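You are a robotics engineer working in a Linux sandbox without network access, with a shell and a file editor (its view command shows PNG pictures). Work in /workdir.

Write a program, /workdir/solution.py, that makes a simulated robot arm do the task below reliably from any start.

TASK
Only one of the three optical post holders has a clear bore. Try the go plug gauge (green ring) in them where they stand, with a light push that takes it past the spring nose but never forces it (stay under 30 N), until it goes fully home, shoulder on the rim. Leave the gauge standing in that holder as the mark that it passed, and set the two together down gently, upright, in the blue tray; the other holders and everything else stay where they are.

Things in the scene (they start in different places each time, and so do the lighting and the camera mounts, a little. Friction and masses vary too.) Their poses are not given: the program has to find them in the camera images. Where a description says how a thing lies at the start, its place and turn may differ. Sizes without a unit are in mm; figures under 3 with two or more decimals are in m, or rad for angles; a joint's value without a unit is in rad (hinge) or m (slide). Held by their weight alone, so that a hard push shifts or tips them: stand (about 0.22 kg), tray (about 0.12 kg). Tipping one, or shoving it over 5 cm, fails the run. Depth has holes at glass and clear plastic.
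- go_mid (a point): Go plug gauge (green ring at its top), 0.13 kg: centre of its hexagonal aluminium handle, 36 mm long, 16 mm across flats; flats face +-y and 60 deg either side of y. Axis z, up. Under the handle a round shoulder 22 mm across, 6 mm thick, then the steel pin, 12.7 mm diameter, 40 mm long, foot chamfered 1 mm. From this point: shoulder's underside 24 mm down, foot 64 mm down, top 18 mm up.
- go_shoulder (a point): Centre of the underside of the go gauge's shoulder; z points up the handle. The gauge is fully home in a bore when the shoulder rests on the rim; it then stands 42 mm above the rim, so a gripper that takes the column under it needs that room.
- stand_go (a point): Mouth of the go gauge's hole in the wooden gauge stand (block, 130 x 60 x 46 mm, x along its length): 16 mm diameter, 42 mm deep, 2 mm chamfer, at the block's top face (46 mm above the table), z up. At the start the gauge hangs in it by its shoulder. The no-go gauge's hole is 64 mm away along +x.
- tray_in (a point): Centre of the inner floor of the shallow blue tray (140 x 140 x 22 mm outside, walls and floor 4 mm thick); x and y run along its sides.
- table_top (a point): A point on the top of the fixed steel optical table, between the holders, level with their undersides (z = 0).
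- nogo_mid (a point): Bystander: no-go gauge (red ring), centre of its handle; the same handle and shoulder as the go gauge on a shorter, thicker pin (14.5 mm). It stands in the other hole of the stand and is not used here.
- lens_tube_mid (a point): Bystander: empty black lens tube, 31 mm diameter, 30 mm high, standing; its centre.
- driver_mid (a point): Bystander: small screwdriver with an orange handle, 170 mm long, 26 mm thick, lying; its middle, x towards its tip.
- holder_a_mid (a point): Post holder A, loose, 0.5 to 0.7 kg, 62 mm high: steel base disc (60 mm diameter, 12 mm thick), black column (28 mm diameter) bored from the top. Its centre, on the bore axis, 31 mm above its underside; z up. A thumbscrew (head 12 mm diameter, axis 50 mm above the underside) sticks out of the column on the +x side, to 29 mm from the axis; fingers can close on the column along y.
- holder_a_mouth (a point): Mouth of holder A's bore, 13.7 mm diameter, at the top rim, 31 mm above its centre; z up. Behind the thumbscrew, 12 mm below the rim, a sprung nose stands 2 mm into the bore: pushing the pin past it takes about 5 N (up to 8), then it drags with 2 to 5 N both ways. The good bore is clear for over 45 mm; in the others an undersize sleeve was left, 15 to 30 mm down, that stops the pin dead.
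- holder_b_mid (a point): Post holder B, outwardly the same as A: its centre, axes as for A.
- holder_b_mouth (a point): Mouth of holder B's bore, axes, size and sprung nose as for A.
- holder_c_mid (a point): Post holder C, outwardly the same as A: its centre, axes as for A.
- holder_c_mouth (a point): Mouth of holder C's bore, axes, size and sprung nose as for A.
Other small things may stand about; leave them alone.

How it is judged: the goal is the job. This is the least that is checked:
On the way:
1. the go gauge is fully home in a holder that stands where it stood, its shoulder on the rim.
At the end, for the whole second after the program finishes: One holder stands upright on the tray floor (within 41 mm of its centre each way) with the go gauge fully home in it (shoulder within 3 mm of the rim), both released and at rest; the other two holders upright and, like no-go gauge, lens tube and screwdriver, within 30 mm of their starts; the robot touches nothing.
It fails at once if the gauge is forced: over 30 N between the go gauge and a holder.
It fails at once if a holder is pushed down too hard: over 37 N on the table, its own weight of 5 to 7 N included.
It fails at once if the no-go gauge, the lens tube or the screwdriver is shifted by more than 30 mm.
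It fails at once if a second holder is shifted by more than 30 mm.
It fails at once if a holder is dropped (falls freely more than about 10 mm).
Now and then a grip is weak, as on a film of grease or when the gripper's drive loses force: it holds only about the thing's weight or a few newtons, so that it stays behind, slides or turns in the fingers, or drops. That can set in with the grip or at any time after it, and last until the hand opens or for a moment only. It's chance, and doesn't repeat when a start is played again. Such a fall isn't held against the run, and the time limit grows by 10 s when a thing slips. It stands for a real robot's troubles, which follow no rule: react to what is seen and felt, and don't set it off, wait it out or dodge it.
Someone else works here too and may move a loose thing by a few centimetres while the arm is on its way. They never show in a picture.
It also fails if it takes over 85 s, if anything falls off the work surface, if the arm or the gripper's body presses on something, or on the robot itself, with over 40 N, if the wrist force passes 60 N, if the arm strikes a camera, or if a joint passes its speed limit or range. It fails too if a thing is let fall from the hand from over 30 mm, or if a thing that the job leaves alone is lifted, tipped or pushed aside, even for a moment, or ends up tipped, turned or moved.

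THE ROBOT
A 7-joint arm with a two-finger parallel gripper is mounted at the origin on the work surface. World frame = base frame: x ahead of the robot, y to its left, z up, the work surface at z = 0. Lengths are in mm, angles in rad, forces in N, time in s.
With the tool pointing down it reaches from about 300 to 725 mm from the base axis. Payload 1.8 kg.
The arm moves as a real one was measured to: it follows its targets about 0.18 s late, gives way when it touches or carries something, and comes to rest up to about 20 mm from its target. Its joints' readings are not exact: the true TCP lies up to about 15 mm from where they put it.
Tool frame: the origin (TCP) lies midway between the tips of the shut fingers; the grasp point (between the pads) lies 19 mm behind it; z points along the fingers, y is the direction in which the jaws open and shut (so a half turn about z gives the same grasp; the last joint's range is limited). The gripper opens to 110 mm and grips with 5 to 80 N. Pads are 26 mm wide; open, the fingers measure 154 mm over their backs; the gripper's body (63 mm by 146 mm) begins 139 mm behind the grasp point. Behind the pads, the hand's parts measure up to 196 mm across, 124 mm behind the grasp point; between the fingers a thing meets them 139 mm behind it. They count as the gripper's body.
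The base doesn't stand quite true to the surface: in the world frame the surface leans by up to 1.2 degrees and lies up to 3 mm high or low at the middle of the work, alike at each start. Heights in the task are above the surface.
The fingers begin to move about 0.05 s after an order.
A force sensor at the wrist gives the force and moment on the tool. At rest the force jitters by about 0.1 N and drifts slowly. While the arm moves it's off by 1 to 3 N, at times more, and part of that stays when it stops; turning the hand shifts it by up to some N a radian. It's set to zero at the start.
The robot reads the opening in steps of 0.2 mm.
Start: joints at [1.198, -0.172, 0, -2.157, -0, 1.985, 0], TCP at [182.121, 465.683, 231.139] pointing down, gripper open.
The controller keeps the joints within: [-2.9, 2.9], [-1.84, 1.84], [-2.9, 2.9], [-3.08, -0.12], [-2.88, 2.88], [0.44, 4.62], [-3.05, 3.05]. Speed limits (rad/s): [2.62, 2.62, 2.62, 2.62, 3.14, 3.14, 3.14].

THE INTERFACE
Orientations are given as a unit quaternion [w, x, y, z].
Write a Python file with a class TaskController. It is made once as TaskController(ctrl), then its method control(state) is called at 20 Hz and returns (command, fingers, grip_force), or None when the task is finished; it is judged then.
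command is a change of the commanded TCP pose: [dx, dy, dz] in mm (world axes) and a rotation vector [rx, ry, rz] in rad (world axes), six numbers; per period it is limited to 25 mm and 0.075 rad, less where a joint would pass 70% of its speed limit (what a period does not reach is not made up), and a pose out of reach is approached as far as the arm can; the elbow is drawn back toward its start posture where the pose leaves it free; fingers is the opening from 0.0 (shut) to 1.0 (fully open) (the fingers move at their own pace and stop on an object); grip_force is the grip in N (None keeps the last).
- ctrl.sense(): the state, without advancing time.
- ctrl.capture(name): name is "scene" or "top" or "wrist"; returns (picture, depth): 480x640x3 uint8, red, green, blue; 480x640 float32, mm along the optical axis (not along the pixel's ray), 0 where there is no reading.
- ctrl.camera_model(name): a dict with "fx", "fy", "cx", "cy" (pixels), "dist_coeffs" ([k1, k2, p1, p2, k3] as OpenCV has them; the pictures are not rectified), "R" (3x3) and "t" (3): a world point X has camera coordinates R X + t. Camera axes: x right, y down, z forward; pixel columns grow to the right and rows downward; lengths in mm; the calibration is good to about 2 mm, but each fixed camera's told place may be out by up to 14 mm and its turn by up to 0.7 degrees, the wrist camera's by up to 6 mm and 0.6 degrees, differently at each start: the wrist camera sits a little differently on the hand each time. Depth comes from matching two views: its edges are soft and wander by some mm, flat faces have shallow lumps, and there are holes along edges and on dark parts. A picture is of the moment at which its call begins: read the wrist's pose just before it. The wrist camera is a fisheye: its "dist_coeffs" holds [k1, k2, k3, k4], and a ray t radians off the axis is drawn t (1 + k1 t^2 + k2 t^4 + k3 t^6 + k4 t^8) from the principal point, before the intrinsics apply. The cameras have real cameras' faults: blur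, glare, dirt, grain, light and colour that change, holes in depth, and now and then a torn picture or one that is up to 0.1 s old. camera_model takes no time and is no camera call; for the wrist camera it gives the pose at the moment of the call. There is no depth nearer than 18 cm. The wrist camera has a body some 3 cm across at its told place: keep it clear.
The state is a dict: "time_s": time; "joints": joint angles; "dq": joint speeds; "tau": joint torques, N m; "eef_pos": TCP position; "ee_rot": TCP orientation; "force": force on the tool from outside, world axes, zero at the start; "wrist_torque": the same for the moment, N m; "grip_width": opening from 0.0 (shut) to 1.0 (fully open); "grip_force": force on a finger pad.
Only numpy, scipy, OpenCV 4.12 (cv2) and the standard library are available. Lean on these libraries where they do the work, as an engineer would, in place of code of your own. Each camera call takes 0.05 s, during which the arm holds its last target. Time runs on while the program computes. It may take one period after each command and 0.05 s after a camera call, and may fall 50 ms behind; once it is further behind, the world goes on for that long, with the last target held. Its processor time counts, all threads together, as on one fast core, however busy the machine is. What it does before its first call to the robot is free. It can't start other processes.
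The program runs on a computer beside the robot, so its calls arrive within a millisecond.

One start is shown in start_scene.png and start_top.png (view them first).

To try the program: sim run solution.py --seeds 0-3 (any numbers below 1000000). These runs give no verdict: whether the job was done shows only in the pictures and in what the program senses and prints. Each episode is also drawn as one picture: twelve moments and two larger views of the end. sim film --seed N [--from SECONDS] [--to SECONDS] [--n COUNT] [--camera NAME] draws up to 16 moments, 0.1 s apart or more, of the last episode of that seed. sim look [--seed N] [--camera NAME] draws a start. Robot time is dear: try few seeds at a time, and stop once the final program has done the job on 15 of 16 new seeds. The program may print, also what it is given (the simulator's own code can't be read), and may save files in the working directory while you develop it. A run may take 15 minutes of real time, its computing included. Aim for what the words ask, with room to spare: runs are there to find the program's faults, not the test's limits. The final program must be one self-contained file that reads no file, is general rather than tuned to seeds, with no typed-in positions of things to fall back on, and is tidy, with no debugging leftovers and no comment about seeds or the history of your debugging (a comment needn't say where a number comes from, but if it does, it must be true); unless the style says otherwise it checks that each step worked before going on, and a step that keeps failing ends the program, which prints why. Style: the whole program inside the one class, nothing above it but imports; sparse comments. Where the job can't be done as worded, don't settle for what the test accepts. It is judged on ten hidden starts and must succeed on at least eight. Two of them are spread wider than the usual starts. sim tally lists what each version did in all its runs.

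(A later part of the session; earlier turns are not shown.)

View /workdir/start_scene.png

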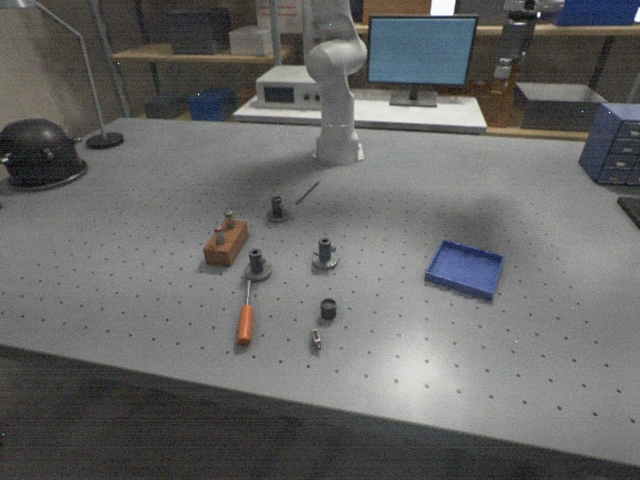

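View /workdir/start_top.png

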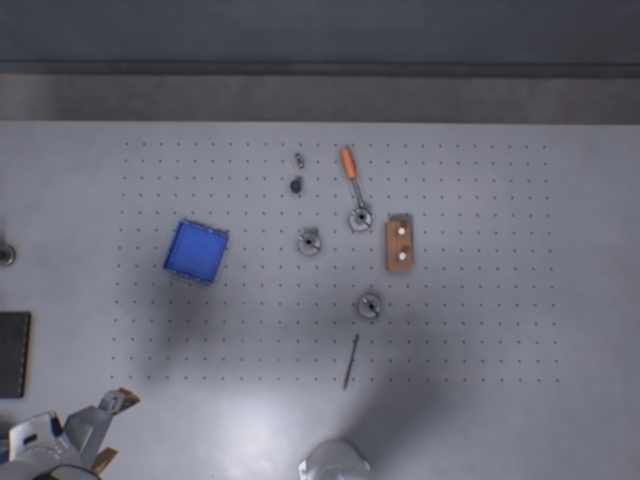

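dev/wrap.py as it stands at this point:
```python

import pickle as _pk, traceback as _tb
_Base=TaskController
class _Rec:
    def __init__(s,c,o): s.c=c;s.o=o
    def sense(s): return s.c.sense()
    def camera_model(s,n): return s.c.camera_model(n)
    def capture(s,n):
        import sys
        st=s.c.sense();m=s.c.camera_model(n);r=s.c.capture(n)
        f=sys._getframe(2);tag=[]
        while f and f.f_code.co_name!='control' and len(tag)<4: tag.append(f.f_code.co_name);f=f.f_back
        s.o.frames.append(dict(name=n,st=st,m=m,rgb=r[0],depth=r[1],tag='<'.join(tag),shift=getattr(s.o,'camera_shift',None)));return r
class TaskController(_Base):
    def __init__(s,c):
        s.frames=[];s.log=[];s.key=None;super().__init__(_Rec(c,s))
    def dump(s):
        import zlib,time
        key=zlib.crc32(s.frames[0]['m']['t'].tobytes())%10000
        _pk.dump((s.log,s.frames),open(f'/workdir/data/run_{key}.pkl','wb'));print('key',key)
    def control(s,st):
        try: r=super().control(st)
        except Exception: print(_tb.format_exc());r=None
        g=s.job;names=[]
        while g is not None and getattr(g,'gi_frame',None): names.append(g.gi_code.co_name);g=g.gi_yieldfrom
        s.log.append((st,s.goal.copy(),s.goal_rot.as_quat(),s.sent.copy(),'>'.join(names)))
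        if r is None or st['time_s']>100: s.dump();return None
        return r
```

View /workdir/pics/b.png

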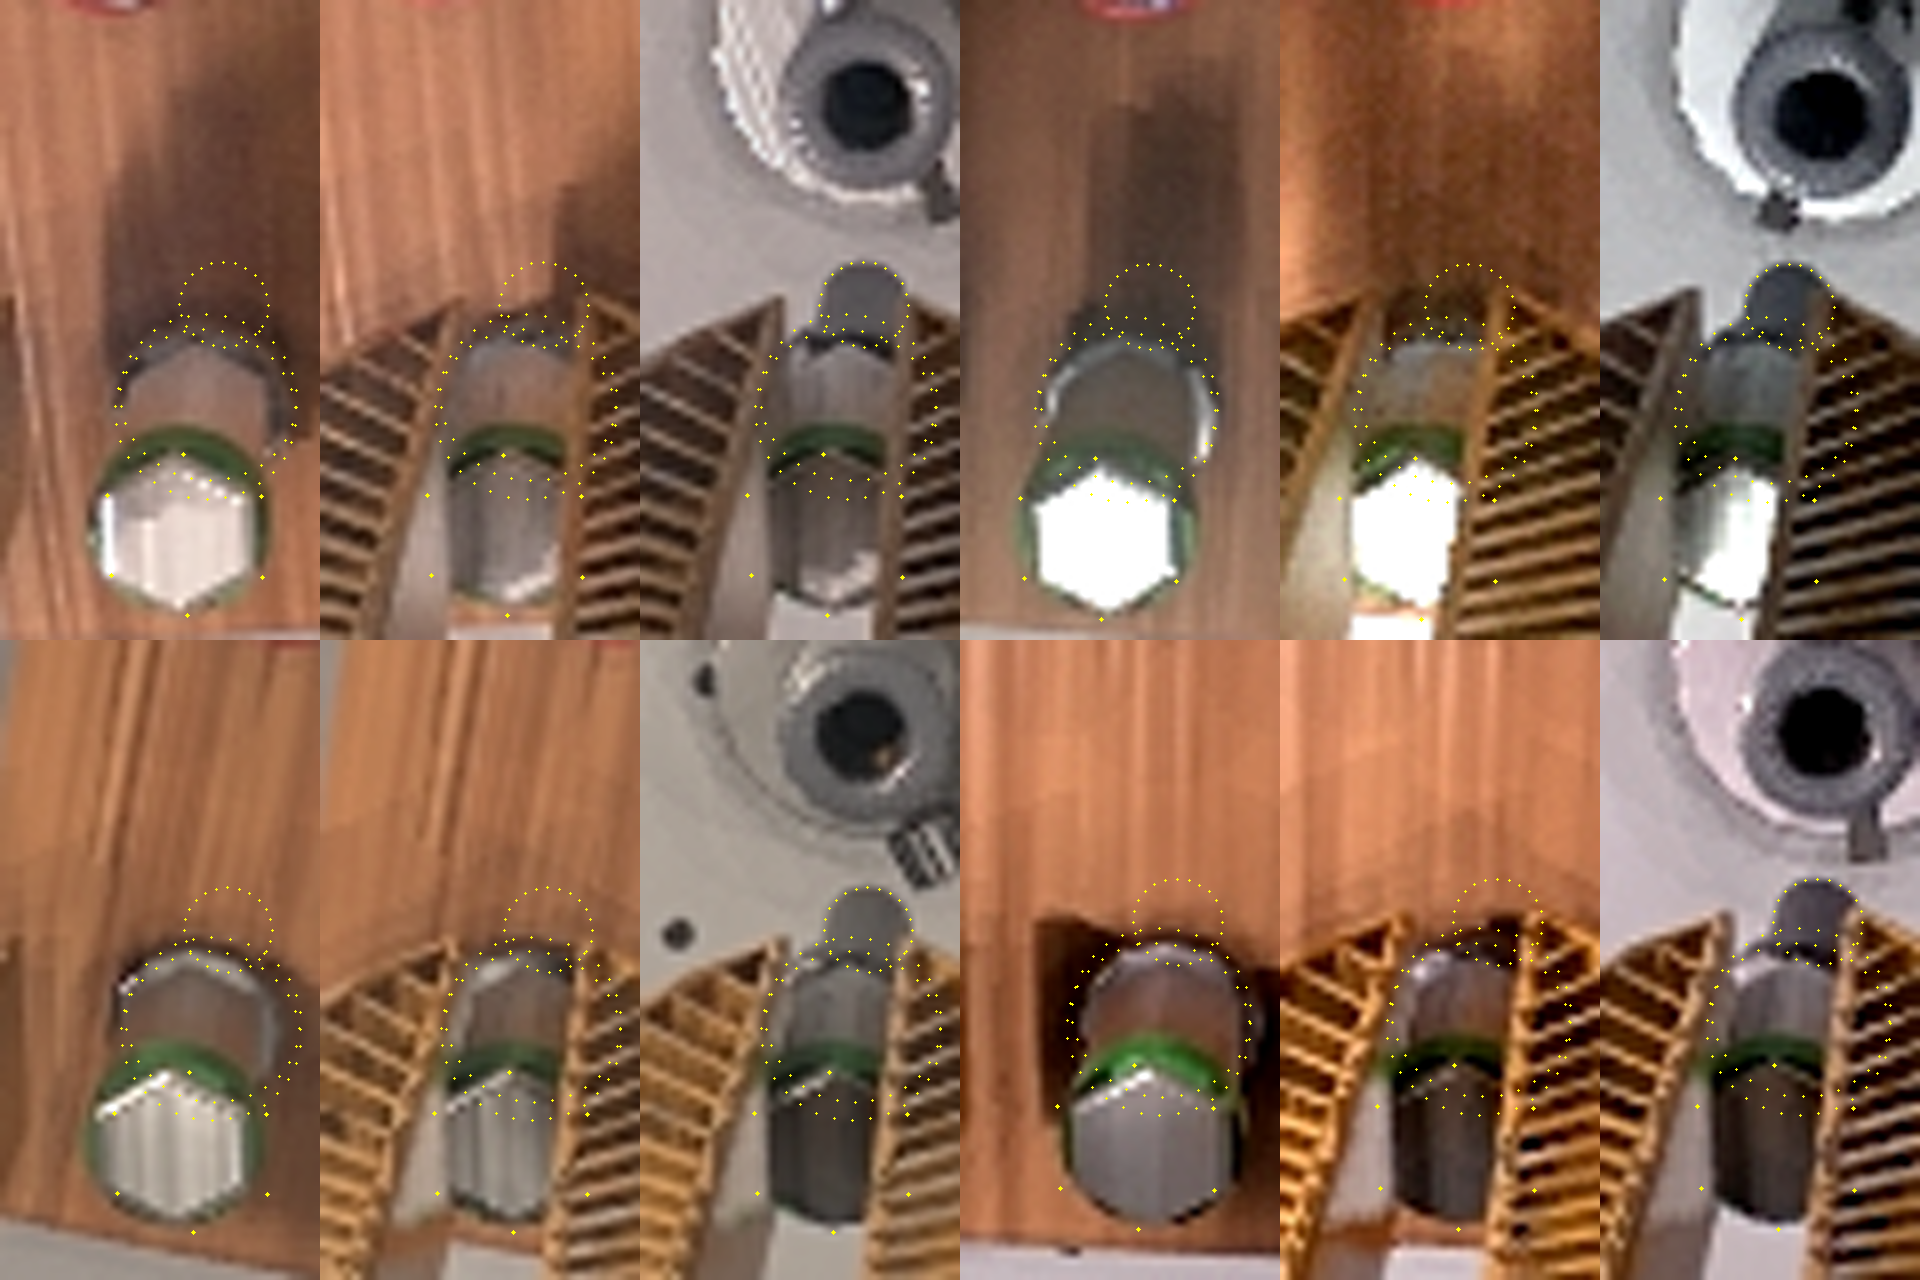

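```bash
cd /workdir; cat > solution.py <<'E'
from types import SimpleNamespace

import cv2
import numpy as np
from scipy import ndimage
from scipy.spatial import cKDTree
from scipy.spatial.transform import Rotation


class TaskController:
    """Tries the go gauge in each post holder and carries the one that takes it to the tray."""

    class GiveUp(Exception):
        pass

    DT = 0.05
    UP = np.array([0.0, 0.0, 1.0])

    # Arm: modified DH rows (a, d, sin alpha); springs and friction estimated from logged motion.
    DH = ((0, 333, 0), (0, 0, -1), (0, 316, 1), (82.5, 0, 1), (-82.5, 384, -1), (0, 0, 1), (88, 0, 1))
    FLANGE = 107.0
    JOINT_SPRING = np.diag([40.0, 30, 50, 25, 35, 25, 10])
    FLANGE_SPRING = np.diag([400.0, 400, 400, 15, 15, 15])
    FRICTION = np.array([0.57, 1.03, 0.65, 1.03, 0.9, 0.6, 0.52])

    RIM, PIN, GAUGE, GAUGE_WEIGHT = 62.0, 40.0, 82.0, 1.3
    HOME_TOP = RIM + GAUGE - PIN
    GRIP_DEPTH = 32.0  # fingertips below the gauge's top
    COLUMN_GRIP = 20.0  # fingertips above the holder's underside
    TRAVEL = 102.0  # height of the pin's foot between holders
    CARRY = 33.0  # height of the holder's underside on the way to the tray
    PUSH = 14.0

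    def __init__(self, ctrl):
        self.ctrl = ctrl
        self.state = ctrl.sense()
        self.rays = {name: self.pixel_rays(name) for name in ("top", "wrist")}
        self.goal, self.goal_rot = self.pos, self.rot
        self.sent, self.sent_rot = self.pos, self.rot
        self.lag, self.last_step = np.zeros(6), np.zeros(6)
        self.bias, self.stiction = np.zeros(7), np.zeros(7)
        self.servo_time = self.state["time_s"]
        self.opening, self.squeeze, self.load = 110.0, 40.0, 0.0
        self.camera_shift = np.zeros(3)
        self.held = None
        self.job = self.run()

    def control(self, state):
        self.state = state
        try:
            return next(self.job)
        except StopIteration:
            return None
        except self.GiveUp as reason:
            self.say(f"giving up: {reason}")
            return None

    def say(self, text):
        print(f"{self.state['time_s']:5.1f} s  {text}")

    # ---- the job

    def run(self):
        self.survey()
        self.calibrate_wrist()
        holder = yield from self.find_clear_holder()
        yield from self.deliver(holder)
        self.say("done: the holder stands in the tray with the gauge home")

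    def find_clear_holder(self):
        place = yield from self.take_gauge(self.stand, self.stand_yaw, 100)
        self.adopt_offset(place)
        yield from self.lift_gauge(place)
        for limit in (self.PUSH, self.PUSH + 5):
            untried = list(self.holders)
            while untried:
                holder = min(untried, key=lambda h: np.linalg.norm(h.xy - self.pos[:2]))
                untried = [h for h in untried if h is not holder]
                if (yield from self.try_holder(holder, limit)):
                    return holder
        raise self.GiveUp("the gauge went home in none of the holders")

    def adopt_offset(self, place):
        """Shift the overhead survey by its error at the stand, as the wrist camera saw it."""
        offset = place.xy - min(self.stand_tops, key=lambda xy: np.linalg.norm(xy - place.xy))
        self.say(f"offset {offset}")

    def take_gauge(self, xy, yaw, radius):
        """Grip the gauge standing near xy by two flats of its handle."""
        yaw = self.nearest(yaw, np.arctan2(xy[1], xy[0]))
        ahead = np.array([np.cos(yaw), np.sin(yaw)])
        for _ in range(3):
            self.opening, self.load = 70.0, 0.0
            yield from self.move(np.r_[xy - (20 + 0.4 * radius) * ahead, 135 if radius > 60 else 160], self.pointing_down(yaw))
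            view, top = yield from self.watch(lambda v: self.find_gauge(v, xy, radius))
            if top is None:
                raise self.GiveUp("cannot see the go gauge standing anywhere")
            grip_yaw = self.nearest(self.hexagon_yaw(view, top), yaw, np.pi / 3)
            rot = self.pointing_down(grip_yaw, view.up)
            yield from self.move(self.to_world(view, top, top[2] + 14) - rot.apply([12.0, 0, 0]), rot)
            view, again = yield from self.watch(lambda v: self.find_gauge(v, top, 40))
            if again is None or np.linalg.norm(again - top) > 8:
                continue
            top, rot = again, self.pointing_down(grip_yaw, view.up)
            self.opening = 40.0
            yield from self.move(self.to_world(view, top, top[2] + 5), rot)
            if not (yield from self.lower_hand(self.to_world(view, top, top[2] - self.GRIP_DEPTH), view.up)):
                self.say("the fingers met something on the way to the gauge")
            else:
                yield from self.close(16.0, 40.0)
                if 11.0 < self.width < 16.5:
                    view = self.look()
                    seat = self.to_level(view, view.pos)
                    self.held = SimpleNamespace(top=np.array([0.0, 0.0, seat[2] - top[2]]), pitch=0.0)
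                    self.held.ring = self.find_ring(view)
                    self.say(f"held {self.held} width {self.width}")
                    if self.held.ring is not None:
                        self.held.top[0] = self.held.ring
                        self.held.axis = view.rot.inv().apply(-view.up) * [1, 0, 1]
                        return SimpleNamespace(xy=top[:2], top=top[2], up=view.up, yaw=grip_yaw)
                self.say("poor grip on the gauge")
            yield from self.release(top[2] - self.pos[2] + 25)
        raise self.GiveUp("cannot get a grip on the gauge")

    def lift_gauge(self, place):
        """Draw the gauge straight out of its hole, gripping it afresh if it slips."""
        for _ in range(4):
            seat = self.pos
            foot = place.top - self.GAUGE
            rim = 46.0 if foot < 14 else self.RIM
            self.load = self.GAUGE_WEIGHT
            yield from self.draw_out(place.up, rim - foot + 4)
            yield from self.move(self.goal + place.up * (self.TRAVEL - rim - 4), speed=150)
            yield from self.hold(0.1)
            slip = self.gauge_slip(self.look())
            self.say(f"slip {slip}")
            if slip is not None and abs(slip) < 4:
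                return
            self.say("the gauge slipped while being drawn out")
            if slip is not None:
                yield from self.lower_hand(seat + place.up * max(slip, 0), place.up)
            yield from self.release(0 if slip is None else 45)
            place = yield from self.take_gauge(place.xy, place.yaw, 40)
        raise self.GiveUp("the gauge keeps slipping")

    def try_holder(self, holder, limit):
        for attempt in range(4):
            view, mouth = yield from self.aim(holder)
            zero = yield from self.tare()
            if not (yield from self.enter(view, mouth, zero)):
                self.say("missed the bore")
                yield from self.move(self.pos + view.up * 25)
                continue
            for _ in range(3):
                yield from self.push(view.up, zero, limit, mouth)
                depth = (mouth - self.foot) @ view.up
                yield from self.relax(view.up)
                slip = self.gauge_slip(self.look())
                self.say(f"the pin stopped {depth:.1f} mm down, slip {slip} {self.foot-mouth}")
                place = SimpleNamespace(xy=holder.xy, top=self.RIM + self.GAUGE - depth, up=view.up, yaw=self.yaw)
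                if depth < 35 and slip is not None and abs(slip) < 3:
                    break
                yield from self.release(self.GRIP_DEPTH + 22)
                top = yield from self.inspect(holder)
                self.say(f"top {top}")
                if abs(top - self.HOME_TOP) < 2:
                    return True
                place = yield from self.take_gauge(holder.xy, self.yaw, 40)
                zero = (yield from self.tare()) - self.GAUGE_WEIGHT * self.UP
            yield from self.lift_gauge(place)
            if depth > 13:
                return False
        raise self.GiveUp("cannot get the pin into a holder")

    def aim(self, holder):
        """Hover just behind a holder and measure both its mouth and the pin's foot."""
        yaw = self.yaw + np.arctan2(*holder.xy[::-1]) - np.arctan2(*self.goal[1::-1])
        rot = self.pointing_down(yaw)
        height = self.TRAVEL + self.held.top[2] + self.GAUGE
        yield from self.move(np.r_[holder.xy, height + 4] - rot.apply([35.0, 0, 0]), rot)
        close = False
        for _ in range(6):
            view, found = yield from self.watch(lambda v: self.find_mouth(v, holder.xy), exact=close)
            if found is None:
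                yield from self.move(np.r_[self.goal[:2], height + 4] - rot.apply([25.0, 0, 0]))
                close = False
                continue
            moved, holder.xy = np.linalg.norm(found[:2] - holder.xy), found[:2]
            mouth = self.to_world(view, found, self.RIM)
            if self.measure_gauge(view) and close and moved < 4:
                return view, mouth
            rot = self.pointing_down(yaw, view.up) * Rotation.align_vectors([self.UP], [self.held.axis])[0]
            foot = mouth + 20 * view.up - rot.apply([26.0, 0, 0])
            yield from self.move(foot - rot.apply(self.foot_in_hand), rot)
            close = True
        raise self.GiveUp("cannot make out the holder's mouth and the pin")

    def enter(self, view, mouth, zero):
        """Bring the pin into the mouth; if it lands on the rim, feel for the bore along a spiral."""
        up = view.up
        seated = mouth - self.goal_rot.apply(self.foot_in_hand)
        yield from self.move(seated + 15 * up)
        yield from self.hold(0.25)
        check = self.look()
        found = self.find_holder(check, self.to_level(check, mouth)[:2], 50)
        if found is None or np.linalg.norm(self.to_world(check, found, self.RIM) - mouth) > 5:
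            return False
        height, waited, touch = 15.0, 0.0, None
        while True:
            off = self.foot - mouth
            above = off @ up
            if above < -4:
                self.say(f"in: off {off} touch {touch}")
                return True
            force = (self.state["force"] - zero) @ up
            if touch is None and force > 2.5:
                touch = self.state["time_s"]
                self.say(f"touch {off}")
            if touch is None:
                if above < 6 and np.linalg.norm(off - above * up) > 0.6 and waited < 1.5 and above > 1:
                    waited += self.DT
                    height -= 0.1
                else:
                    height -= 0.8
                yield self.servo(seated + height * up, soft=up if above < 2 else None)
                continue
            spent = self.state["time_s"] - touch
            if spent > 4.5 or above > 5:
                yield from self.relax(up)
                return False
            height -= np.clip(0.4 * (3.5 - force), -0.8, 0.6)
            radius = np.clip(0.9 * (spent - 0.3), 0, 3.5)
            yield self.servo(seated + height * up + radius * np.array([np.cos(5 * spent), np.sin(5 * spent), 0]), soft=up)

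    def push(self, up, zero, limit, mouth):
        """Advance the pin, yielding sideways, until the force reaches the limit and the pin stands."""
        standing = 0
        for _ in range(120):
            force = self.state["force"] - zero
            before = self.pos
            advance = np.clip(0.45 * (limit + 1 - force @ up), -1.5, 1.6)
            yield self.servo(self.goal - advance * up + self.sidestep(force, up), soft=up)
            standing = standing + 1 if force @ up > limit - 1 and (before - self.pos) @ up < 0.1 else 0
            if standing >= 3 or (mouth - self.foot) @ up > self.PIN + 7:
                return

    def relax(self, up):
        yield from self.move(self.goal + ((self.pos - self.goal) @ up) * up, speed=120, soft=up)
        yield from self.hold(0.15, soft=up)

    def draw_out(self, up, distance):
        start = self.pos
        zero = np.array(self.free_force) - self.GAUGE_WEIGHT * self.UP
        for _ in range(100):
            if (self.pos - start) @ up > distance or self.width < 8:
                return
            force = self.state["force"] - zero
            rise = np.clip(0.6 * (10 + force @ up), -1.0, 1.6)
            yield self.servo(self.goal + rise * up + self.sidestep(force, up), soft=up)
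        raise self.GiveUp("the gauge is stuck in its hole")

    @staticmethod
    def sidestep(force, up):
        side = force - (force @ up) * up
        size = np.linalg.norm(side)
        return side / (size + 1e-9) * np.clip(0.12 * (size - 0.6), 0, 0.4)

    def inspect(self, holder):
        """Look at the released gauge and the holder; return the height of the gauge's top."""
        self.opening = 80.0
        yield from self.move(self.goal - self.goal_rot.apply([45.0, 0, 0]) + 8 * self.UP)
        view, top = yield from self.watch(lambda v: self.find_gauge(v, holder.xy, 60))
        if top is None:
            raise self.GiveUp("the gauge is not standing in the holder")
        holder.xy = top[:2]
        self.last_view = view
        return top[2]

    def deliver(self, holder):
        for _ in range(4):
            if not (yield from self.take_holder(holder)):
                continue
            arrived = yield from self.carry(holder)
            yield from self.set_down()
            holder.xy = self.pos[:2]
            yield from self.release(self.HOME_TOP - self.COLUMN_GRIP + 25, 56.0)
            top = yield from self.inspect(holder)
            self.say(f"top {top}")
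            if arrived:
                return
        raise self.GiveUp("cannot carry the holder to the tray")

    def take_holder(self, holder):
        """Grip the column across the thumbscrew's direction."""
        view = self.last_view
        screw = self.screw_yaw(view, holder.xy)
        self.say(f"screw {screw}")
        yaw = self.nearest(screw, np.arctan2(*holder.xy[::-1]))
        rot = self.pointing_down(yaw, view.up)
        self.opening = 80.0
        yield from self.move(self.to_world(view, holder.xy, self.HOME_TOP + 18) - rot.apply([14.0, 0, 0]), rot)
        view, top = yield from self.watch(lambda v: self.find_gauge(v, holder.xy, 60))
        if top is None:
            raise self.GiveUp("the gauge is not standing in the holder")
        holder.xy = top[:2]
        self.last_view = view
        self.opening = 56.0
        yield from self.move(self.to_world(view, top, top[2] + 6), self.pointing_down(yaw, view.up))
        if (yield from self.lower_hand(self.to_world(view, top, self.COLUMN_GRIP), view.up)):
            yield from self.close(28.0, 60.0)
            self.say(f"width {self.width}")
            if 22 < self.width < 29:
                return True
        self.say("poor grip on the holder")
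        yield from self.release(self.HOME_TOP - self.pos[2] + 25, 56.0)
        yield from self.inspect(holder)
        return False

    def carry(self, holder):
        view = self.last_view
        via, height = self.plan_route(view, holder.xy)
        self.say(f"route {holder.xy} {via} {self.tray} {height}")
        for _ in range(8):
            self.load += 7.3 / 8
            yield self.servo(self.goal, soft=view.up)
        yield from self.move(self.goal + height * view.up, speed=70)
        yield from self.hold(0.2)
        self.say(f"weight {self.free_force - (yield from self.tare())} {self.holder_sag(self.look())}")
        yaw = self.yaw + np.arctan2(*self.tray[::-1]) - np.arctan2(*self.goal[1::-1])
        target = self.to_world(view, self.tray, height + self.COLUMN_GRIP)
        yield from self.move(target, self.pointing_down(yaw, view.up), speed=260, via=via)
        for _ in range(3):
            view, tray = yield from self.watch(lambda v: self.find_tray(v, self.tray))
            self.say(f"tray {tray} {self.holder_sag(view)}")
            if tray is None:
                raise self.GiveUp("cannot see the tray")
            self.tray, self.last_view = tray, view
            off = np.linalg.norm(tray - self.pos[:2])
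            yield from self.move(self.to_world(view, tray, self.CARRY + self.COLUMN_GRIP - 5), self.pointing_down(yaw, view.up), speed=120)
            if off < 20:
                return True
        return False

    def set_down(self):
        up = self.last_view.up
        yield from self.hold(0.2)
        zero = yield from self.tare()
        for _ in range(140):
            if (self.state["force"] - zero) @ up > 3:
                break
            yield self.servo(self.goal - 1.0 * up, soft=up)
        for load in np.linspace(self.load, 0, 7)[1:]:
            self.load = load
            yield self.servo(self.goal + 0.3 * ((self.pos - self.goal) @ up) * up, soft=up)

    # ---- the hand

    def lower_hand(self, goal, up):
        """Go down to a grip; False if the fingers meet something."""
        zero = np.array(self.state["force"])
        for command in self.move(goal, speed=80):
            yield command
            if (self.state["force"] - zero) @ up > 7:
                yield from self.relax(up)
                return False
        for _ in range(24):
            yield self.servo(goal)
            if np.linalg.norm(self.pos - goal) < 1.2:
                break
        self.free_force = yield from self.tare()
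        return True

    def close(self, size, squeeze):
        self.squeeze = squeeze
        for self.opening in np.r_[size + 9, np.arange(size + 6, size - 5, -1.5), 0]:
            yield self.servo(self.goal)
        yield from self.hold(0.2)

    def release(self, rise, opening=44.0):
        self.held, self.load = None, 0.0
        for self.opening in np.r_[self.width + np.arange(1.5, 8, 1.5), opening]:
            yield self.servo(self.goal, soft=self.UP)
        yield from self.hold(0.15, soft=self.UP)
        yield from self.move(self.goal + self.goal_rot.apply([0, 0, -rise]), speed=150)

    @property
    def foot_in_hand(self):
        return self.held.top + self.GAUGE * self.held.axis

    @property
    def foot(self):
        return self.pos + self.rot.apply(self.foot_in_hand)

    # ---- motion

    @property
    def pos(self):
        return np.array(self.state["eef_pos"], float)

    @property
    def rot(self):
        return Rotation.from_quat(self.state["ee_rot"], scalar_first=True)

    @property
    def width(self):
        return 110.0 * self.state["grip_width"]

    @property
    def yaw(self):
        x = self.goal_rot.apply([1.0, 0, 0])
        return np.arctan2(x[1], x[0])

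    @staticmethod
    def nearest(angle, wanted, period=np.pi):
        return angle + period * round((wanted - angle) / period)

    @staticmethod
    def pointing_down(yaw, up=UP):
        x = np.array([np.cos(yaw), np.sin(yaw), 0.0])
        x -= (x @ up) * up
        x /= np.linalg.norm(x)
        return Rotation.from_matrix(np.column_stack([x, np.cross(x, up), -up]))

    @staticmethod
    def twist(pos, rot, pos0, rot0):
        return np.r_[(pos - pos0) / 1000, (rot * rot0.inv()).as_rotvec()]

    def arm_model(self):
        """The Jacobian at the TCP and the joint-space stiffness, in SI units."""
        frame, axes, origins = np.eye(4), [], []
        for (a, d, sa), q in zip(self.DH, self.state["joints"]):
            ca, c, s = 1 - abs(sa), np.cos(q), np.sin(q)
            frame = frame @ [[c, -s, 0, a], [s * ca, c * ca, -sa, -d * sa], [s * sa, c * sa, ca, d * ca], [0, 0, 0, 1]]
            axes.append(frame[:3, 2])
            origins.append(frame[:3, 3])
        tcp, flange = (np.vstack([np.cross(axes, point - np.array(origins)).T / 1000, np.transpose(axes)])
                       for point in (self.pos, origins[-1] + self.FLANGE * axes[-1]))
        return tcp, self.JOINT_SPRING + flange.T @ self.FLANGE_SPRING @ flange

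    def servo(self, goal, rot=None, soft=None):
        """One command that holds the arm to a pose against friction and load; a plain spring along `soft`."""
        rot = self.goal_rot if rot is None else rot
        jac, spring = self.arm_model()
        inverse = np.linalg.pinv(jac)
        give = jac @ np.linalg.inv(spring)
        periods = max(1, round((self.state["time_s"] - self.servo_time) / self.DT))
        self.servo_time = self.state["time_s"]
        step = self.twist(goal, rot, self.goal, self.goal_rot)
        self.lag = (self.lag - 0.3 * (self.lag - self.last_step)) * 0.7 ** (periods - 1)
        error = self.twist(self.goal, self.goal_rot, self.pos, self.rot) - self.lag
        self.lag, self.last_step = self.lag + step, step
        self.goal, self.goal_rot = np.array(goal, float), rot

        offset = np.zeros(6)
        if soft is not None:
            axis = np.r_[soft, 0, 0, 0]
            behind = error @ axis
            error -= behind * axis
            pure = give @ jac.T @ axis
            offset += behind * (pure / (pure @ axis) - axis)
        joint_error = inverse @ error
        self.bias += 2.1 * self.DT * np.clip(spring @ joint_error, -self.FRICTION, self.FRICTION)
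        self.stiction = np.clip(self.stiction + inverse @ step / 0.0025 + joint_error / 0.025, -1, 1)
        offset += 0.1 * error + give @ (self.bias + 0.5 * self.FRICTION * self.stiction + self.load * jac[2])

        change = self.twist(self.goal + 1000 * offset[:3], Rotation.from_rotvec(offset[3:]) * rot,
                            self.sent, self.sent_rot) * [1000, 1000, 1000, 1, 1, 1]
        change /= max(1, np.linalg.norm(change[:3]) / 24, np.linalg.norm(change[3:]) / 0.07)
        self.sent = self.sent + change[:3]
        self.sent_rot = Rotation.from_rotvec(change[3:]) * self.sent_rot
        return change, self.opening / 110, self.squeeze

    def hold(self, seconds, soft=None):
        for _ in range(round(seconds / self.DT)):
            yield self.servo(self.goal, soft=soft)

    def move(self, goal, rot=None, speed=400.0, soft=None, via=None):
        start, start_rot = self.goal, self.goal_rot
        turn = self.twist(goal, start_rot if rot is None else rot, start, start_rot)[3:]
        middle = (start + goal) / 2
        if via is not None:
            middle[:2] = via
        length = np.linalg.norm(middle - start) + np.linalg.norm(goal - middle)
        angle = np.linalg.norm(turn)
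        seconds = max(1.5 * length / speed, np.sqrt(length / 200), 1.2 * angle, np.sqrt(angle), 0.2)
        for u in np.linspace(0, 1, int(seconds / self.DT) + 2)[1:]:
            u = u * u * (3 - 2 * u)
            yield self.servo(self.curve(start, middle, goal, u), Rotation.from_rotvec(u * turn) * start_rot, soft)

    @staticmethod
    def curve(start, middle, end, u):
        return (1 - u) ** 2 * start + 2 * u * (1 - u) * middle + u ** 2 * end

    def settle(self, speed):
        yield from self.hold(0.15)
        quiet = 0
        for _ in range(30):
            before = self.pos
            yield self.servo(self.goal)
            quiet = quiet + 1 if np.linalg.norm(self.pos - before) < speed * self.DT else 0
            if quiet == 2:
                return

    def tare(self):
        samples = []
        for _ in range(4):
            yield self.servo(self.goal)
            samples.append(self.state["force"])
        return np.mean(samples, axis=0)

    def plan_route(self, view, start):
        """A low curve to the tray around everything tall, or else a straight one above it."""
        seen = view.points[(view.points[:, 2] > 26) & (view.points[:, 2] < 98)][::3]
        seen = seen[np.linalg.norm(seen[:, :2] - view.pos[:2], axis=1) > 65]
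        seen = seen[np.array([len(n) for n in cKDTree(seen).query_ball_point(seen, 8)]) > 5]
        things = np.vstack([self.tall[::4], seen])
        things = things[np.linalg.norm(things[:, :2] - start, axis=1) > 58]
        middle = (start + self.tray) / 2
        vias = middle + np.mgrid[-300:301:30, -300:301:30].reshape(2, -1).T
        paths = self.curve(start, vias[:, None], self.tray, np.linspace(0, 1, 30)[:, None])
        room = cKDTree(things[:, :2]).query(paths[:, 2:], distance_upper_bound=80)[0].min(axis=1).clip(max=75)
        reach = np.linalg.norm(paths, axis=2)
        room[(reach.min(axis=1) < 330) | (reach.max(axis=1) > max(700, reach[0, 0] + 1, reach[0, -1] + 1))] = 0
        best = np.argmax(room - 0.03 * np.linalg.norm(vias - middle, axis=1))
        self.say(f"room {room[best]}")
        return (vias[best], self.CARRY) if room[best] > 52 else (middle, 105.0)

    # ---- vision; "level" coordinates are world x and y with z measured from the table seen in that view

    @staticmethod
    def intrinsics(model):
        return np.array([[model["fx"], 0, model["cx"]], [0, model["fy"], model["cy"]], [0, 0, 1]])

    def pixel_rays(self, name):
        model = self.ctrl.camera_model(name)
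        pixels = np.dstack(np.meshgrid(np.arange(640.0), np.arange(480.0))).reshape(-1, 1, 2)
        undistort = cv2.fisheye.undistortPoints if name == "wrist" else cv2.undistortPoints
        xy = undistort(pixels, self.intrinsics(model), np.asarray(model["dist_coeffs"], float))
        return np.dstack([xy.reshape(480, 640, 2), np.ones((480, 640))]).astype(np.float32)

    def look(self, name="wrist"):
        self.state = self.ctrl.sense()
        model = self.ctrl.camera_model(name)
        rgb, depth = self.ctrl.capture(name)
        view = SimpleNamespace(image=rgb.astype(np.float32), model=model, pos=self.pos, rot=self.rot)
        turn = np.asarray(model["R"]).T
        eye = -turn @ model["t"]
        if name == "wrist":
            eye = eye + view.rot.apply(self.camera_shift)
        valid = depth > 0
        local = self.rays[name][valid] * depth[valid][:, None]

        sparse = local[::11] @ turn.T + eye
        centre, radius = (view.pos[:2], 260) if name == "wrist" else ((520.0, 0.0), 330)
        sparse = sparse[(np.hypot(*(sparse[:, :2] - centre).T) < radius) & (abs(sparse[:, 2]) < 45)]
        design = np.c_[sparse[:, :2] - centre, np.ones(len(sparse))]
        plane = np.array([0, 0, np.median(sparse[:, 2])])
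        for band in (12, 6, 4, 2.5) if name == "wrist" else (15, 10, 6):
            near = abs(design @ plane - sparse[:, 2]) < band
            plane = np.linalg.lstsq(design[near], sparse[near, 2], rcond=None)[0]

        view.up = np.r_[-plane[:2], 1] / np.linalg.norm(np.r_[plane[:2], 1])
        view.tilt = Rotation.from_rotvec(np.cross(self.UP, view.up)).as_matrix()
        view.origin = np.r_[centre, plane[2]] - view.tilt @ np.r_[centre, 0]
        view.turn, view.eye = view.tilt.T @ turn, view.tilt.T @ (eye - view.origin)
        view.tcp, view.tool = self.to_level(view, view.pos), view.tilt.T @ view.rot.as_matrix()
        view.points = local @ view.turn.T.astype(np.float32) + view.eye.astype(np.float32)
        view.colours = rgb[valid]
        view.white = np.median(view.colours[::23][abs(view.points[::23, 2]) < 4], axis=0) + 1
        return view

    def watch(self, finder, exact=False):
        """Come to rest and look until two pictures agree; returns the last view and the mean finding."""
        yield from self.settle(3.0 if exact else 10.0)
        findings = []
        for _ in range(5):
            view = self.look()
            found = finder(view)
            if found is not None:
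                for earlier in findings:
                    if np.linalg.norm(found - earlier) < (0.6 if exact else 4.0):
                        return view, (found + earlier) / 2 if exact else found
                findings.append(found)
            yield self.servo(self.goal)
        return view, np.median(findings, axis=0) if len(findings) > 2 else None

    @staticmethod
    def to_world(view, xy, height):
        return view.tilt @ np.r_[xy[:2], height] + view.origin

    @staticmethod
    def to_level(view, point):
        return (point - view.origin) @ view.tilt

    @staticmethod
    def around(view, xy, radius):
        offset = view.points[:, :2] - np.float32(xy[:2])
        return offset[:, 0] ** 2 + offset[:, 1] ** 2 < radius ** 2

    @staticmethod
    def clusters(points, cell):
        if not len(points):
            return []
        cells = ((points[:, :2] - points[:, :2].min(axis=0)) / cell).astype(int)
        grid = np.zeros(cells.max(axis=0) + 1, bool)
        grid[tuple(cells.T)] = True
        labels, count = ndimage.label(grid, np.ones((3, 3)))
        return [points[labels[tuple(cells.T)] == n + 1] for n in range(count)]

    @staticmethod
    def rings(centre, radii, count=72):
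        angles = np.arange(count) * 2 * np.pi / count
        return centre + np.multiply.outer(radii, np.c_[np.cos(angles), np.sin(angles), np.zeros(count)])

    @staticmethod
    def is_blue(colours):
        return (colours[:, 2] > 1.35 * colours[:, 0]) & (colours[:, 2] > 1.2 * colours[:, 1])

    def sample(self, view, points):
        """White-balanced colours of the wrist picture at points in level coordinates."""
        local = (points.reshape(1, -1, 3) - view.eye) @ view.turn
        uv = cv2.fisheye.distortPoints(local[..., :2] / local[..., 2:], self.intrinsics(view.model),
                                       np.asarray(view.model["dist_coeffs"], float))
        uv = uv.reshape(-1, points.shape[-2], 2).astype(np.float32)
        return cv2.remap(view.image, uv, None, cv2.INTER_CUBIC).reshape(points.shape) / view.white

    def fit_circle(self, view, centre, axes, span, radii, degrees, merit):
        """Slide arcs over a plane; returns the centre whose colours have the best merit, and that merit."""
        angles = np.radians(degrees)
        spokes = np.multiply.outer(radii, np.c_[np.cos(angles), np.sin(angles)] @ axes)
        for reach, step in ((span, 0.6), (np.minimum(span, 0.6), 0.15)):
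            shifts = np.dstack(np.meshgrid(*(np.arange(-r, r + 0.01, step) for r in reach))).reshape(-1, 2) @ axes
            merits = merit(self.sample(view, centre + shifts[:, None, None] + spokes))
            centre = centre + shifts[np.argmax(merits)]
        return centre, merits.max()

    @staticmethod
    def vote(layers, xy, half, cell):
        """Correlate point sets with kernels; returns the best centre within `half` of xy, and its score."""
        size = int(half / cell)
        score = 0
        for points, kernel in layers:
            grid = np.histogram2d(*((points[:, :2] - xy[:2]) / cell).T, bins=2 * size + 1, range=[[-size - 0.5, size + 0.5]] * 2)[0]
            score = score + cv2.filter2D(grid.astype(np.float32), -1, kernel, borderType=cv2.BORDER_CONSTANT)
        return xy[:2] + cell * (np.array(np.unravel_index(np.argmax(score), score.shape)) - size), score.max()

    def calibrate_wrist(self):
        """Find how the wrist camera really sits from where it sees one finger's pad, side and tip."""
        shifts = []
        for _ in range(3):
            view = self.look()
            points = (view.points[view.points[:, 2] > 150] - view.tcp) @ view.tool
            x, y, z = points[(abs(points - [0, -62, -12]) < [30, 22, 24]).all(axis=1)].T
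            if len(x) < 150:
                continue
            side = np.percentile(x, 85)
            pad = np.median(y[(x < side - 4) & (z < -12)])
            tip = np.percentile(z[(abs(y - pad) < 0.8) & (x < side - 4)], 97)
            shifts.append([13 - side, -self.width / 2 - pad, -6.5 - tip])  # depth ends short of the tip
        self.camera_shift = np.median(shifts, axis=0)
        self.say(f"shift {self.camera_shift}")

    def survey(self):
        """Rough places of the stand, the holders and the tray from the overhead camera."""
        for _ in range(4):
            views = [self.look("top") for _ in range(2)]
            points = np.vstack([view.points for view in views])
            blue = self.is_blue(np.vstack([view.colours / view.white for view in views]))
            reach = np.hypot(points[:, 0], points[:, 1])
            keep = (points[:, 0] > 200) & (reach > 250) & (reach < 830) & (points[:, 2] < 110)
            points, blue = points[keep], blue[keep]
            self.tall = points[(points[:, 2] > 26) & ~blue]
            self.holders, self.stand = [], None
            for blob in self.clusters(points[points[:, 2] > 36], 5.0):
                centre, size, angle = cv2.minAreaRect(blob[:, :2].copy())
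                if 110 < max(size) < 160 and 45 < min(size) < 90:
                    self.stand = np.array(centre)
                    self.stand_yaw = np.radians(angle + (90 if size[0] < size[1] else 0))
                    self.stand_tops = [self.stand + s * np.array([np.cos(self.stand_yaw), np.sin(self.stand_yaw)]) for s in (-32, 32)]
                elif len(blob) > 50 and min(size) > 18 and max(size) < 62 and 44 < np.percentile(blob[:, 2], 90) < 70:
                    self.holders.append(SimpleNamespace(xy=np.median(blob[:, :2], axis=0).astype(float)))
            trays = [blob for blob in self.clusters(points[blue & (points[:, 2] < 30)], 5.0) if len(blob) > 1000]
            if len(self.holders) == 3 and self.stand is not None and trays:
                self.tray = np.array(cv2.minAreaRect(max(trays, key=len)[:, :2].copy())[0])
                return
        raise self.GiveUp("cannot make out the stand, three holders and the tray")

    def find_gauge(self, view, xy, radius):
        """Centre of the top of the standing gauge with the green ring."""
        points = view.points[self.around(view, xy, radius)]
        points = points[(points[:, 2] > 80) & (points[:, 2] < view.tcp[2] - 6)]
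        best, best_green = None, -0.02
        for blob in self.clusters(points, 3.0):
            face = blob[abs(blob[:, 2] - np.percentile(blob[:, 2], 70)) < 2.5]
            if len(face) < 70 or np.ptp(face[:, :2], axis=0).max() > 32:
                continue
            centre = face.mean(axis=0).astype(float)
            ring = self.sample(view, self.rings(centre, np.arange(8.0, 10.1, 0.5))).reshape(-1, 3)
            green = np.percentile((ring[:, 1] - ring[:, 0]) / (ring.sum(axis=1) + 0.2), 75)
            if green > best_green:
                best, best_green = centre, green
        return best

    def hexagon_yaw(self, view, top):
        """Direction of one of the handle's corners, which break the green ring six times."""
        red = self.sample(view, self.rings(top, np.array([8.0, 8.5, 9.0])))[..., 0].mean(axis=0)
        return -np.angle(np.fft.fft(red)[6]) / 6

    def find_holder(self, view, xy, radius):
        points = view.points[self.around(view, xy, radius + 40)]
        height = points[:, 2]
        r = np.hypot(*np.mgrid[-38:39, -38:39])
        table, base, rim = (points[abs(height - level) < 4] for level in (0, 12, self.RIM))
        centre, score = self.vote([(table, -1.0 * (r < 30)),
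                                   (base, 2.0 * ((r > 13) & (r < 30.5)) - (r < 38)),
                                   (rim, 4.0 * (r < 14.5) - 2.0 * (r < 38))], xy, radius + 40, 1.0)
        return centre if score > 350 else None

    def find_mouth(self, view, xy):
        def darker_inside(colours):
            grey = np.log(np.maximum(colours.mean(axis=-1), 0) + 0.1)
            return np.tanh(grey[:, 1] - grey[:, 0]).mean(axis=-1)

        rough = self.find_holder(view, xy, 62)
        if rough is None:
            return None
        centre, contrast = self.fit_circle(view, np.r_[rough, self.RIM], np.eye(3)[:2], (2.4, 2.4), [6.0, 7.7],
                                           np.arange(0, 360, 10), darker_inside)
        return centre if contrast > 0.2 else None

    def screw_yaw(self, view, xy):
        points = view.points[self.around(view, xy, 32)] - np.r_[xy, 0]
        head = points[(np.hypot(points[:, 0], points[:, 1]) > 19) & (abs(points[:, 2] - 53) < 6)]
        self.say(f"head {len(head)}")
        x, y = np.median(head[:, :2], axis=0)
        return np.arctan2(y, x)

    def find_tray(self, view, xy):
        near = self.around(view, xy, 180) & (view.points[:, 2] < 26)
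        points, blue = view.points[near], self.is_blue(view.colours[near] / view.white)
        if blue.sum() < 500:
            return None
        grid = np.mgrid[-120:121:3, -120:121:3]
        fits = []
        for angle in np.radians(np.arange(0, 90, 7.5)):
            c, s = np.cos(angle), np.sin(angle)
            inside = 1.0 * (np.maximum(abs(c * grid[0] + s * grid[1]), abs(c * grid[1] - s * grid[0])) < 70)
            fits.append(self.vote([(points[blue], inside), (points[~blue & (abs(points[:, 2]) < 2.5)], -inside)], xy, 180, 3.0))
        return max(fits, key=lambda fit: fit[1])[0]

    def find_ring(self, view):
        """Apparent place of the held gauge's green ring along the tool's x axis."""
        def greenness(colours):
            green = colours[..., 1] - (colours[..., 0] + colours[..., 2]) / 2
            return (green / (colours.sum(axis=-1) + 0.2)).mean(axis=(1, 2))

        centre, green = self.fit_circle(view, view.tcp + view.tool @ [3, 0, self.held.top[2] + 4], view.tool.T[:2],
                                        (13.2, 0), [8.8, 9.5, 10.2], np.arange(-35, 36, 10), greenness)
        self.green = green
        return (centre - view.tcp) @ view.tool[:, 0] if green > 0.03 else None

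    def gauge_slip(self, view):
        """How far the gauge has slid towards the fingertips, judged by its ring; None if it is gone."""
        ring = self.find_ring(view) if self.width > 8 else None
        return None if ring is None else (ring - self.held.ring) / 0.36

    def measure_gauge(self, view):
        def outline(colours):
            jump = (colours[:, 1] - colours[:, 0]) / (colours.sum(axis=1) + 0.2)
            return np.sqrt(np.linalg.norm(jump.reshape(len(jump), 5, -1, 3).mean(axis=2), axis=-1)).mean(axis=-1) ** 2

        slip = self.gauge_slip(view)
        if slip is None:
            raise self.GiveUp("the gauge was dropped")
        foot, edge = self.fit_circle(view, view.tcp + view.tool @ (self.foot_in_hand - self.UP), view.tool.T[:2],
                                     (3.6, 1.2), [5.55, 7.15], np.linspace(-95, 75, 20), outline)
        foot = (foot - view.tcp) @ view.tool
        self.say(f"foot {foot} {edge:.2f} was {self.foot_in_hand} slip {slip:.1f} green {self.green:.3f}")
        change = foot[:2] - self.foot_in_hand[:2]
        self.held.top[:2] += change
        return np.linalg.norm(change) < 0.7

    def holder_sag(self, view):
        points = (view.points[self.around(view, view.tcp, 40)] - view.tcp) @ view.tool
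        r = np.hypot(points[:, 0], points[:, 1])
        base = points[(r > 19) & (r < 27) & (points[:, 0] > 15) & (points[:, 2] > 0)]
        return (len(base), np.percentile(base[:, 2], [25, 50, 75])) if len(base) else None
E
cat > dev/go.sh <<'E'
cd /workdir; cat solution.py dev/wrap.py > dev/dbg.py; sim run dev/dbg.py --seeds $1
E
sed -i 's/^import pickle as _pk/np.set_printoptions(precision=2,suppress=True,linewidth=200)\nimport pickle as _pk/' dev/wrap.py
sh dev/go.sh 0-3
```

```text
seed 0: stopped at 45.79 s: the program stopped with an error, or used up its computing time (45.79 s, 0.24 s of it while the program computed)
  peaks (forces smoothed over 0.04 s; joint_speed as a share of its limit): {'wrist_N': 14.4, 'joint_speed': 0.37}
  printed:
    Traceback (most recent call last):
      File "/workdir/dev/dbg.py", line 815, in control
        if r is None or st['time_s']>100: s.dump();return None
                                          ~~~~~~^^
      File "/workdir/dev/dbg.py", line 808, in dump
        _pk.dump((s.log,s.frames),open(f'/workdir/data/run_{key}.pkl','wb'));print('key',key)
        ~~~~~~~~^^^^^^^^^^^^^^^^^^^^^^^^^^^^^^^^^^^^^^^^^^^^^^^^^^^^^^^^^^^^
    OSError: [Errno 27] File too large
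      0.3 s  shift [ 4.17 -1.9   0.88]
      9.2 s  held namespace(top=array([  0.  ,   0.  , -31.87]), pitch=0.0, ring=np.float64(-1.2000000000000015)) width 13.438914027149321
      9.2 s  offset [ -4.13 -15.33]
     11.6 s  slip 1.33843553524255e-13
     13.9 s  foot [-0.61 -0.45 49.13] 0.34 was [-1.06  0.   50.13] slip 0.4 green 0.073
     15.9 s  foot [-0.61 -0.45 49.13] 0.37 was [-0.61 -0.45 50.13] slip 0.4 green 0.074
     18.6 s  in: off [-0.14 -0.17 -4.51] touch None
     20.8 s  the pin stopped 28.6 mm down, slip 0.41666666666647584 [ -0.14  -0.48 -27.95]
     22.7 s  slip 0.4166666666666128
     24.7 s  foot [-0.76 -0.75 49.13] 0.35 was [-0.61 -0.45 50.13] slip 0.4 green 0.079
     26.0 s  foot [-0.76 -0.45 49.13] 0.37 was [-0.76 -0.75 50.13] slip 0.8 green 0.076
     28.3 s  in: off [-0.02 -0.67 -4.54] touch None
     30.8 s  the pin stopped 41.1 mm down, slip 0.4166666666666917 [ -0.89  -0.11 -40.71]
     32.9 s  top 103.60829162597656
     32.9 s  head 72
     32.9 s  screw 0.33535737847314534
     37.2 s  width 25.384615384615387
     37.2 s  room 75.0
     37.2 s  route [547.39 111.08] [499.13 176.81] [450.87 242.54] 33.0
     38.8 s  weight [-0.06 -0.05  7.86] (409, array([ 7.15,  7.87, 54.43]))
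     40.6 s  tray [450.87 239.54] (350, array([7.12, 7.72, 8.89]))
     45.7 s  top 107.77232360839844
     45.7 s  done: the holder stands in the tray with the gauge home
seed 1: stopped at 51.91 s: the program stopped with an error, or used up its computing time (51.91 s, 0.26 s of it while the program computed)
  peaks (forces smoothed over 0.04 s; joint_speed as a share of its limit): {'wrist_N': 13.73, 'joint_speed': 0.45}
  printed:
    Traceback (most recent call last):
      File "/workdir/dev/dbg.py", line 815, in control
        if r is None or st['time_s']>100: s.dump();return None
                                          ~~~~~~^^
      File "/workdir/dev/dbg.py", line 808, in dump
        _pk.dump((s.log,s.frames),open(f'/workdir/data/run_{key}.pkl','wb'));print('key',key)
        ~~~~~~~~^^^^^^^^^^^^^^^^^^^^^^^^^^^^^^^^^^^^^^^^^^^^^^^^^^^^^^^^^^^^
    OSError: [Errno 27] File too large
      0.3 s  shift [3.01 3.51 2.48]
      7.6 s  held namespace(top=array([  0.  ,   0.  , -31.32]), pitch=0.0, ring=np.float64(-2.549999999999962)) width 13.687782805429865
      7.6 s  offset [-36.14 -11.88]
      9.9 s  slip -1.4802973661668755e-14
     11.9 s  foot [-2.64 -0.15 49.68] 0.71 was [-2.49  0.   50.68] slip 0.4 green 0.165
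     14.0 s  foot [-2.64 -0.15 49.68] 0.78 was [-2.64 -0.15 50.68] slip 0.4 green 0.168
     16.5 s  touch [ 0.69  0.59 -2.07]
     18.8 s  in: off [-2.15 -1.14 -4.07] touch 16.4583
     20.8 s  the pin stopped 20.5 mm down, slip 0.41666666666655416 [ -1.68  -2.09 -19.72]
     22.5 s  slip 0.833333333333154
     24.1 s  foot [-2.49 -0.15 49.68] 0.67 was [-2.64 -0.15 50.68] slip 0.4 green 0.149
     26.2 s  foot [-2.64 -0.15 49.68] 0.76 was [-2.49 -0.15 50.68] slip 0.4 green 0.150
     28.7 s  touch [ 0.9  -0.47 -1.97]
     30.8 s  in: off [-2.41  0.21 -4.2 ] touch 28.6583
     33.4 s  the pin stopped 42.2 mm down, slip 32.08333333333327 [ -1.72  -0.57 -41.8 ]
     35.5 s  top 103.32100677490234
     35.5 s  head 66
     35.5 s  screw 0.15189605689361368
     39.9 s  width 25.384615384615387
     39.9 s  room 75.0
     39.9 s  route [573.24  83.07] [ 501.33 -171.63] [ 429.42 -426.33] 33.0
     41.4 s  weight [-0.1   0.25  7.72] (384, array([ 8.  ,  8.83, 56.5 ]))
     45.3 s  tray [ 441.42 -447.33] (423, array([ 7.92,  8.59, 50.87]))
     46.5 s  tray [ 444.42 -447.33] (358, array([7.8, 8.4, 9.2]))
     51.9 s  top 107.2091064453125
     51.9 s  done: the holder stands in the tray with the gauge home
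seed 2: ran (29.93 s, 0.18 s of it while the program computed)
  peaks (forces smoothed over 0.04 s; joint_speed as a share of its limit): {'wrist_N': 13.73, 'joint_speed': 0.36}
  printed:
      0.3 s  shift [ 4.43 -1.7  -1.67]
      8.6 s  held namespace(top=array([  0.  ,   0.  , -32.01]), pitch=0.0, ring=np.float64(-0.4500000000000466)) width 15.429864253393665
      8.6 s  offset [-10.8  -14.53]
     10.9 s  slip 2.083333333333462
     12.8 s  foot [ 0.4  -0.   48.99] 0.40 was [-0.5   0.   49.99] slip 2.5 green 0.098
     14.5 s  foot [ 0.4  -0.   48.99] 0.38 was [ 0.4  -0.   49.99] slip 2.5 green 0.100
     17.2 s  in: off [ 0.02  0.11 -4.34] touch None
     19.2 s  the pin stopped 27.0 mm down, slip 2.0833333333333606 [ -0.16   0.5  -26.4 ]
     21.2 s  slip 2.5000000000003566
     22.8 s  foot [ 0.4  -0.   48.99] 0.25 was [ 0.4  -0.   49.99] slip 2.5 green 0.125
     24.6 s  foot [ 3.55  0.6  48.99] 0.14 was [ 0.4  -0.   49.99] slip 2.5 green 0.122
     26.0 s  foot [ 5.95  1.65 48.99] 0.15 was [ 3.55  0.6  49.99] slip 2.5 green 0.119
     26.8 s  foot [ 7.9   1.2  48.99] 0.13 was [ 5.95  1.65 49.99] slip 2.5 green 0.120
     27.5 s  foot [ 9.4  -0.3  48.99] 0.15 was [ 7.9   1.2  49.99] slip 2.5 green 0.124
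     28.3 s  foot [10.3  -0.6  48.99] 0.14 was [ 9.4  -0.3  49.99] slip 2.5 green 0.121
     28.6 s  giving up: cannot make out the holder's mouth and the pin
    key 1578
seed 3: ran (40.43 s, 0.53 s of it while the program computed)
  peaks (forces smoothed over 0.04 s; joint_speed as a share of its limit): {'wrist_N': 13.99, 'joint_speed': 0.41}; upsets: ['tray was moved 25 mm at 29.5 s']
  printed:
      0.3 s  shift [ 0.21 -0.61  3.06]
      7.5 s  held namespace(top=array([  0.  ,   0.  , -31.71]), pitch=0.0, ring=np.float64(-2.850000000000055)) width 13.438914027149321
      7.5 s  offset [11.39  3.68]
      9.9 s  slip 8.388351741612294e-14
     11.7 s  foot [-3.12 -0.15 49.29] 0.45 was [-2.97  0.   50.29] slip -0.8 green 0.133
     13.4 s  foot [-2.97 -0.6  49.29] 0.47 was [-3.12 -0.15 50.29] slip -0.4 green 0.148
     16.0 s  in: off [-0.56  0.15 -4.52] touch None
     18.5 s  the pin stopped 41.5 mm down, slip -0.4166666666664925 [ -0.68  -0.32 -40.99]
     20.8 s  top 103.72714233398438
     20.8 s  head 43
     20.8 s  screw 0.8404489669232583
     26.4 s  width 24.638009049773757
     26.4 s  room 75.0
     26.4 s  route [652.97  43.04] [ 295.08 -170.86] [ 417.19 -384.77] 33.0
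     27.9 s  weight [0.08 0.23 7.9 ] (190, array([8.81, 9.34, 9.88]))
     32.3 s  tray [ 408.19 -357.77] (184, array([8.77, 9.38, 9.89]))
     33.9 s  tray [ 408.19 -357.77] (184, array([8.67, 9.32, 9.84]))
     39.1 s  top 107.72703552246094
     39.1 s  done: the holder stands in the tray with the gauge home
    key 5120
seed 0 drawn, picture: /workdir/pics/film_23_0.png
seed 1 drawn, picture: /workdir/pics/film_23_1.png
seed 2 drawn, picture: /workdir/pics/film_23_2.png
seed 3 drawn, picture: /workdir/pics/film_23_3.png
4 run
```

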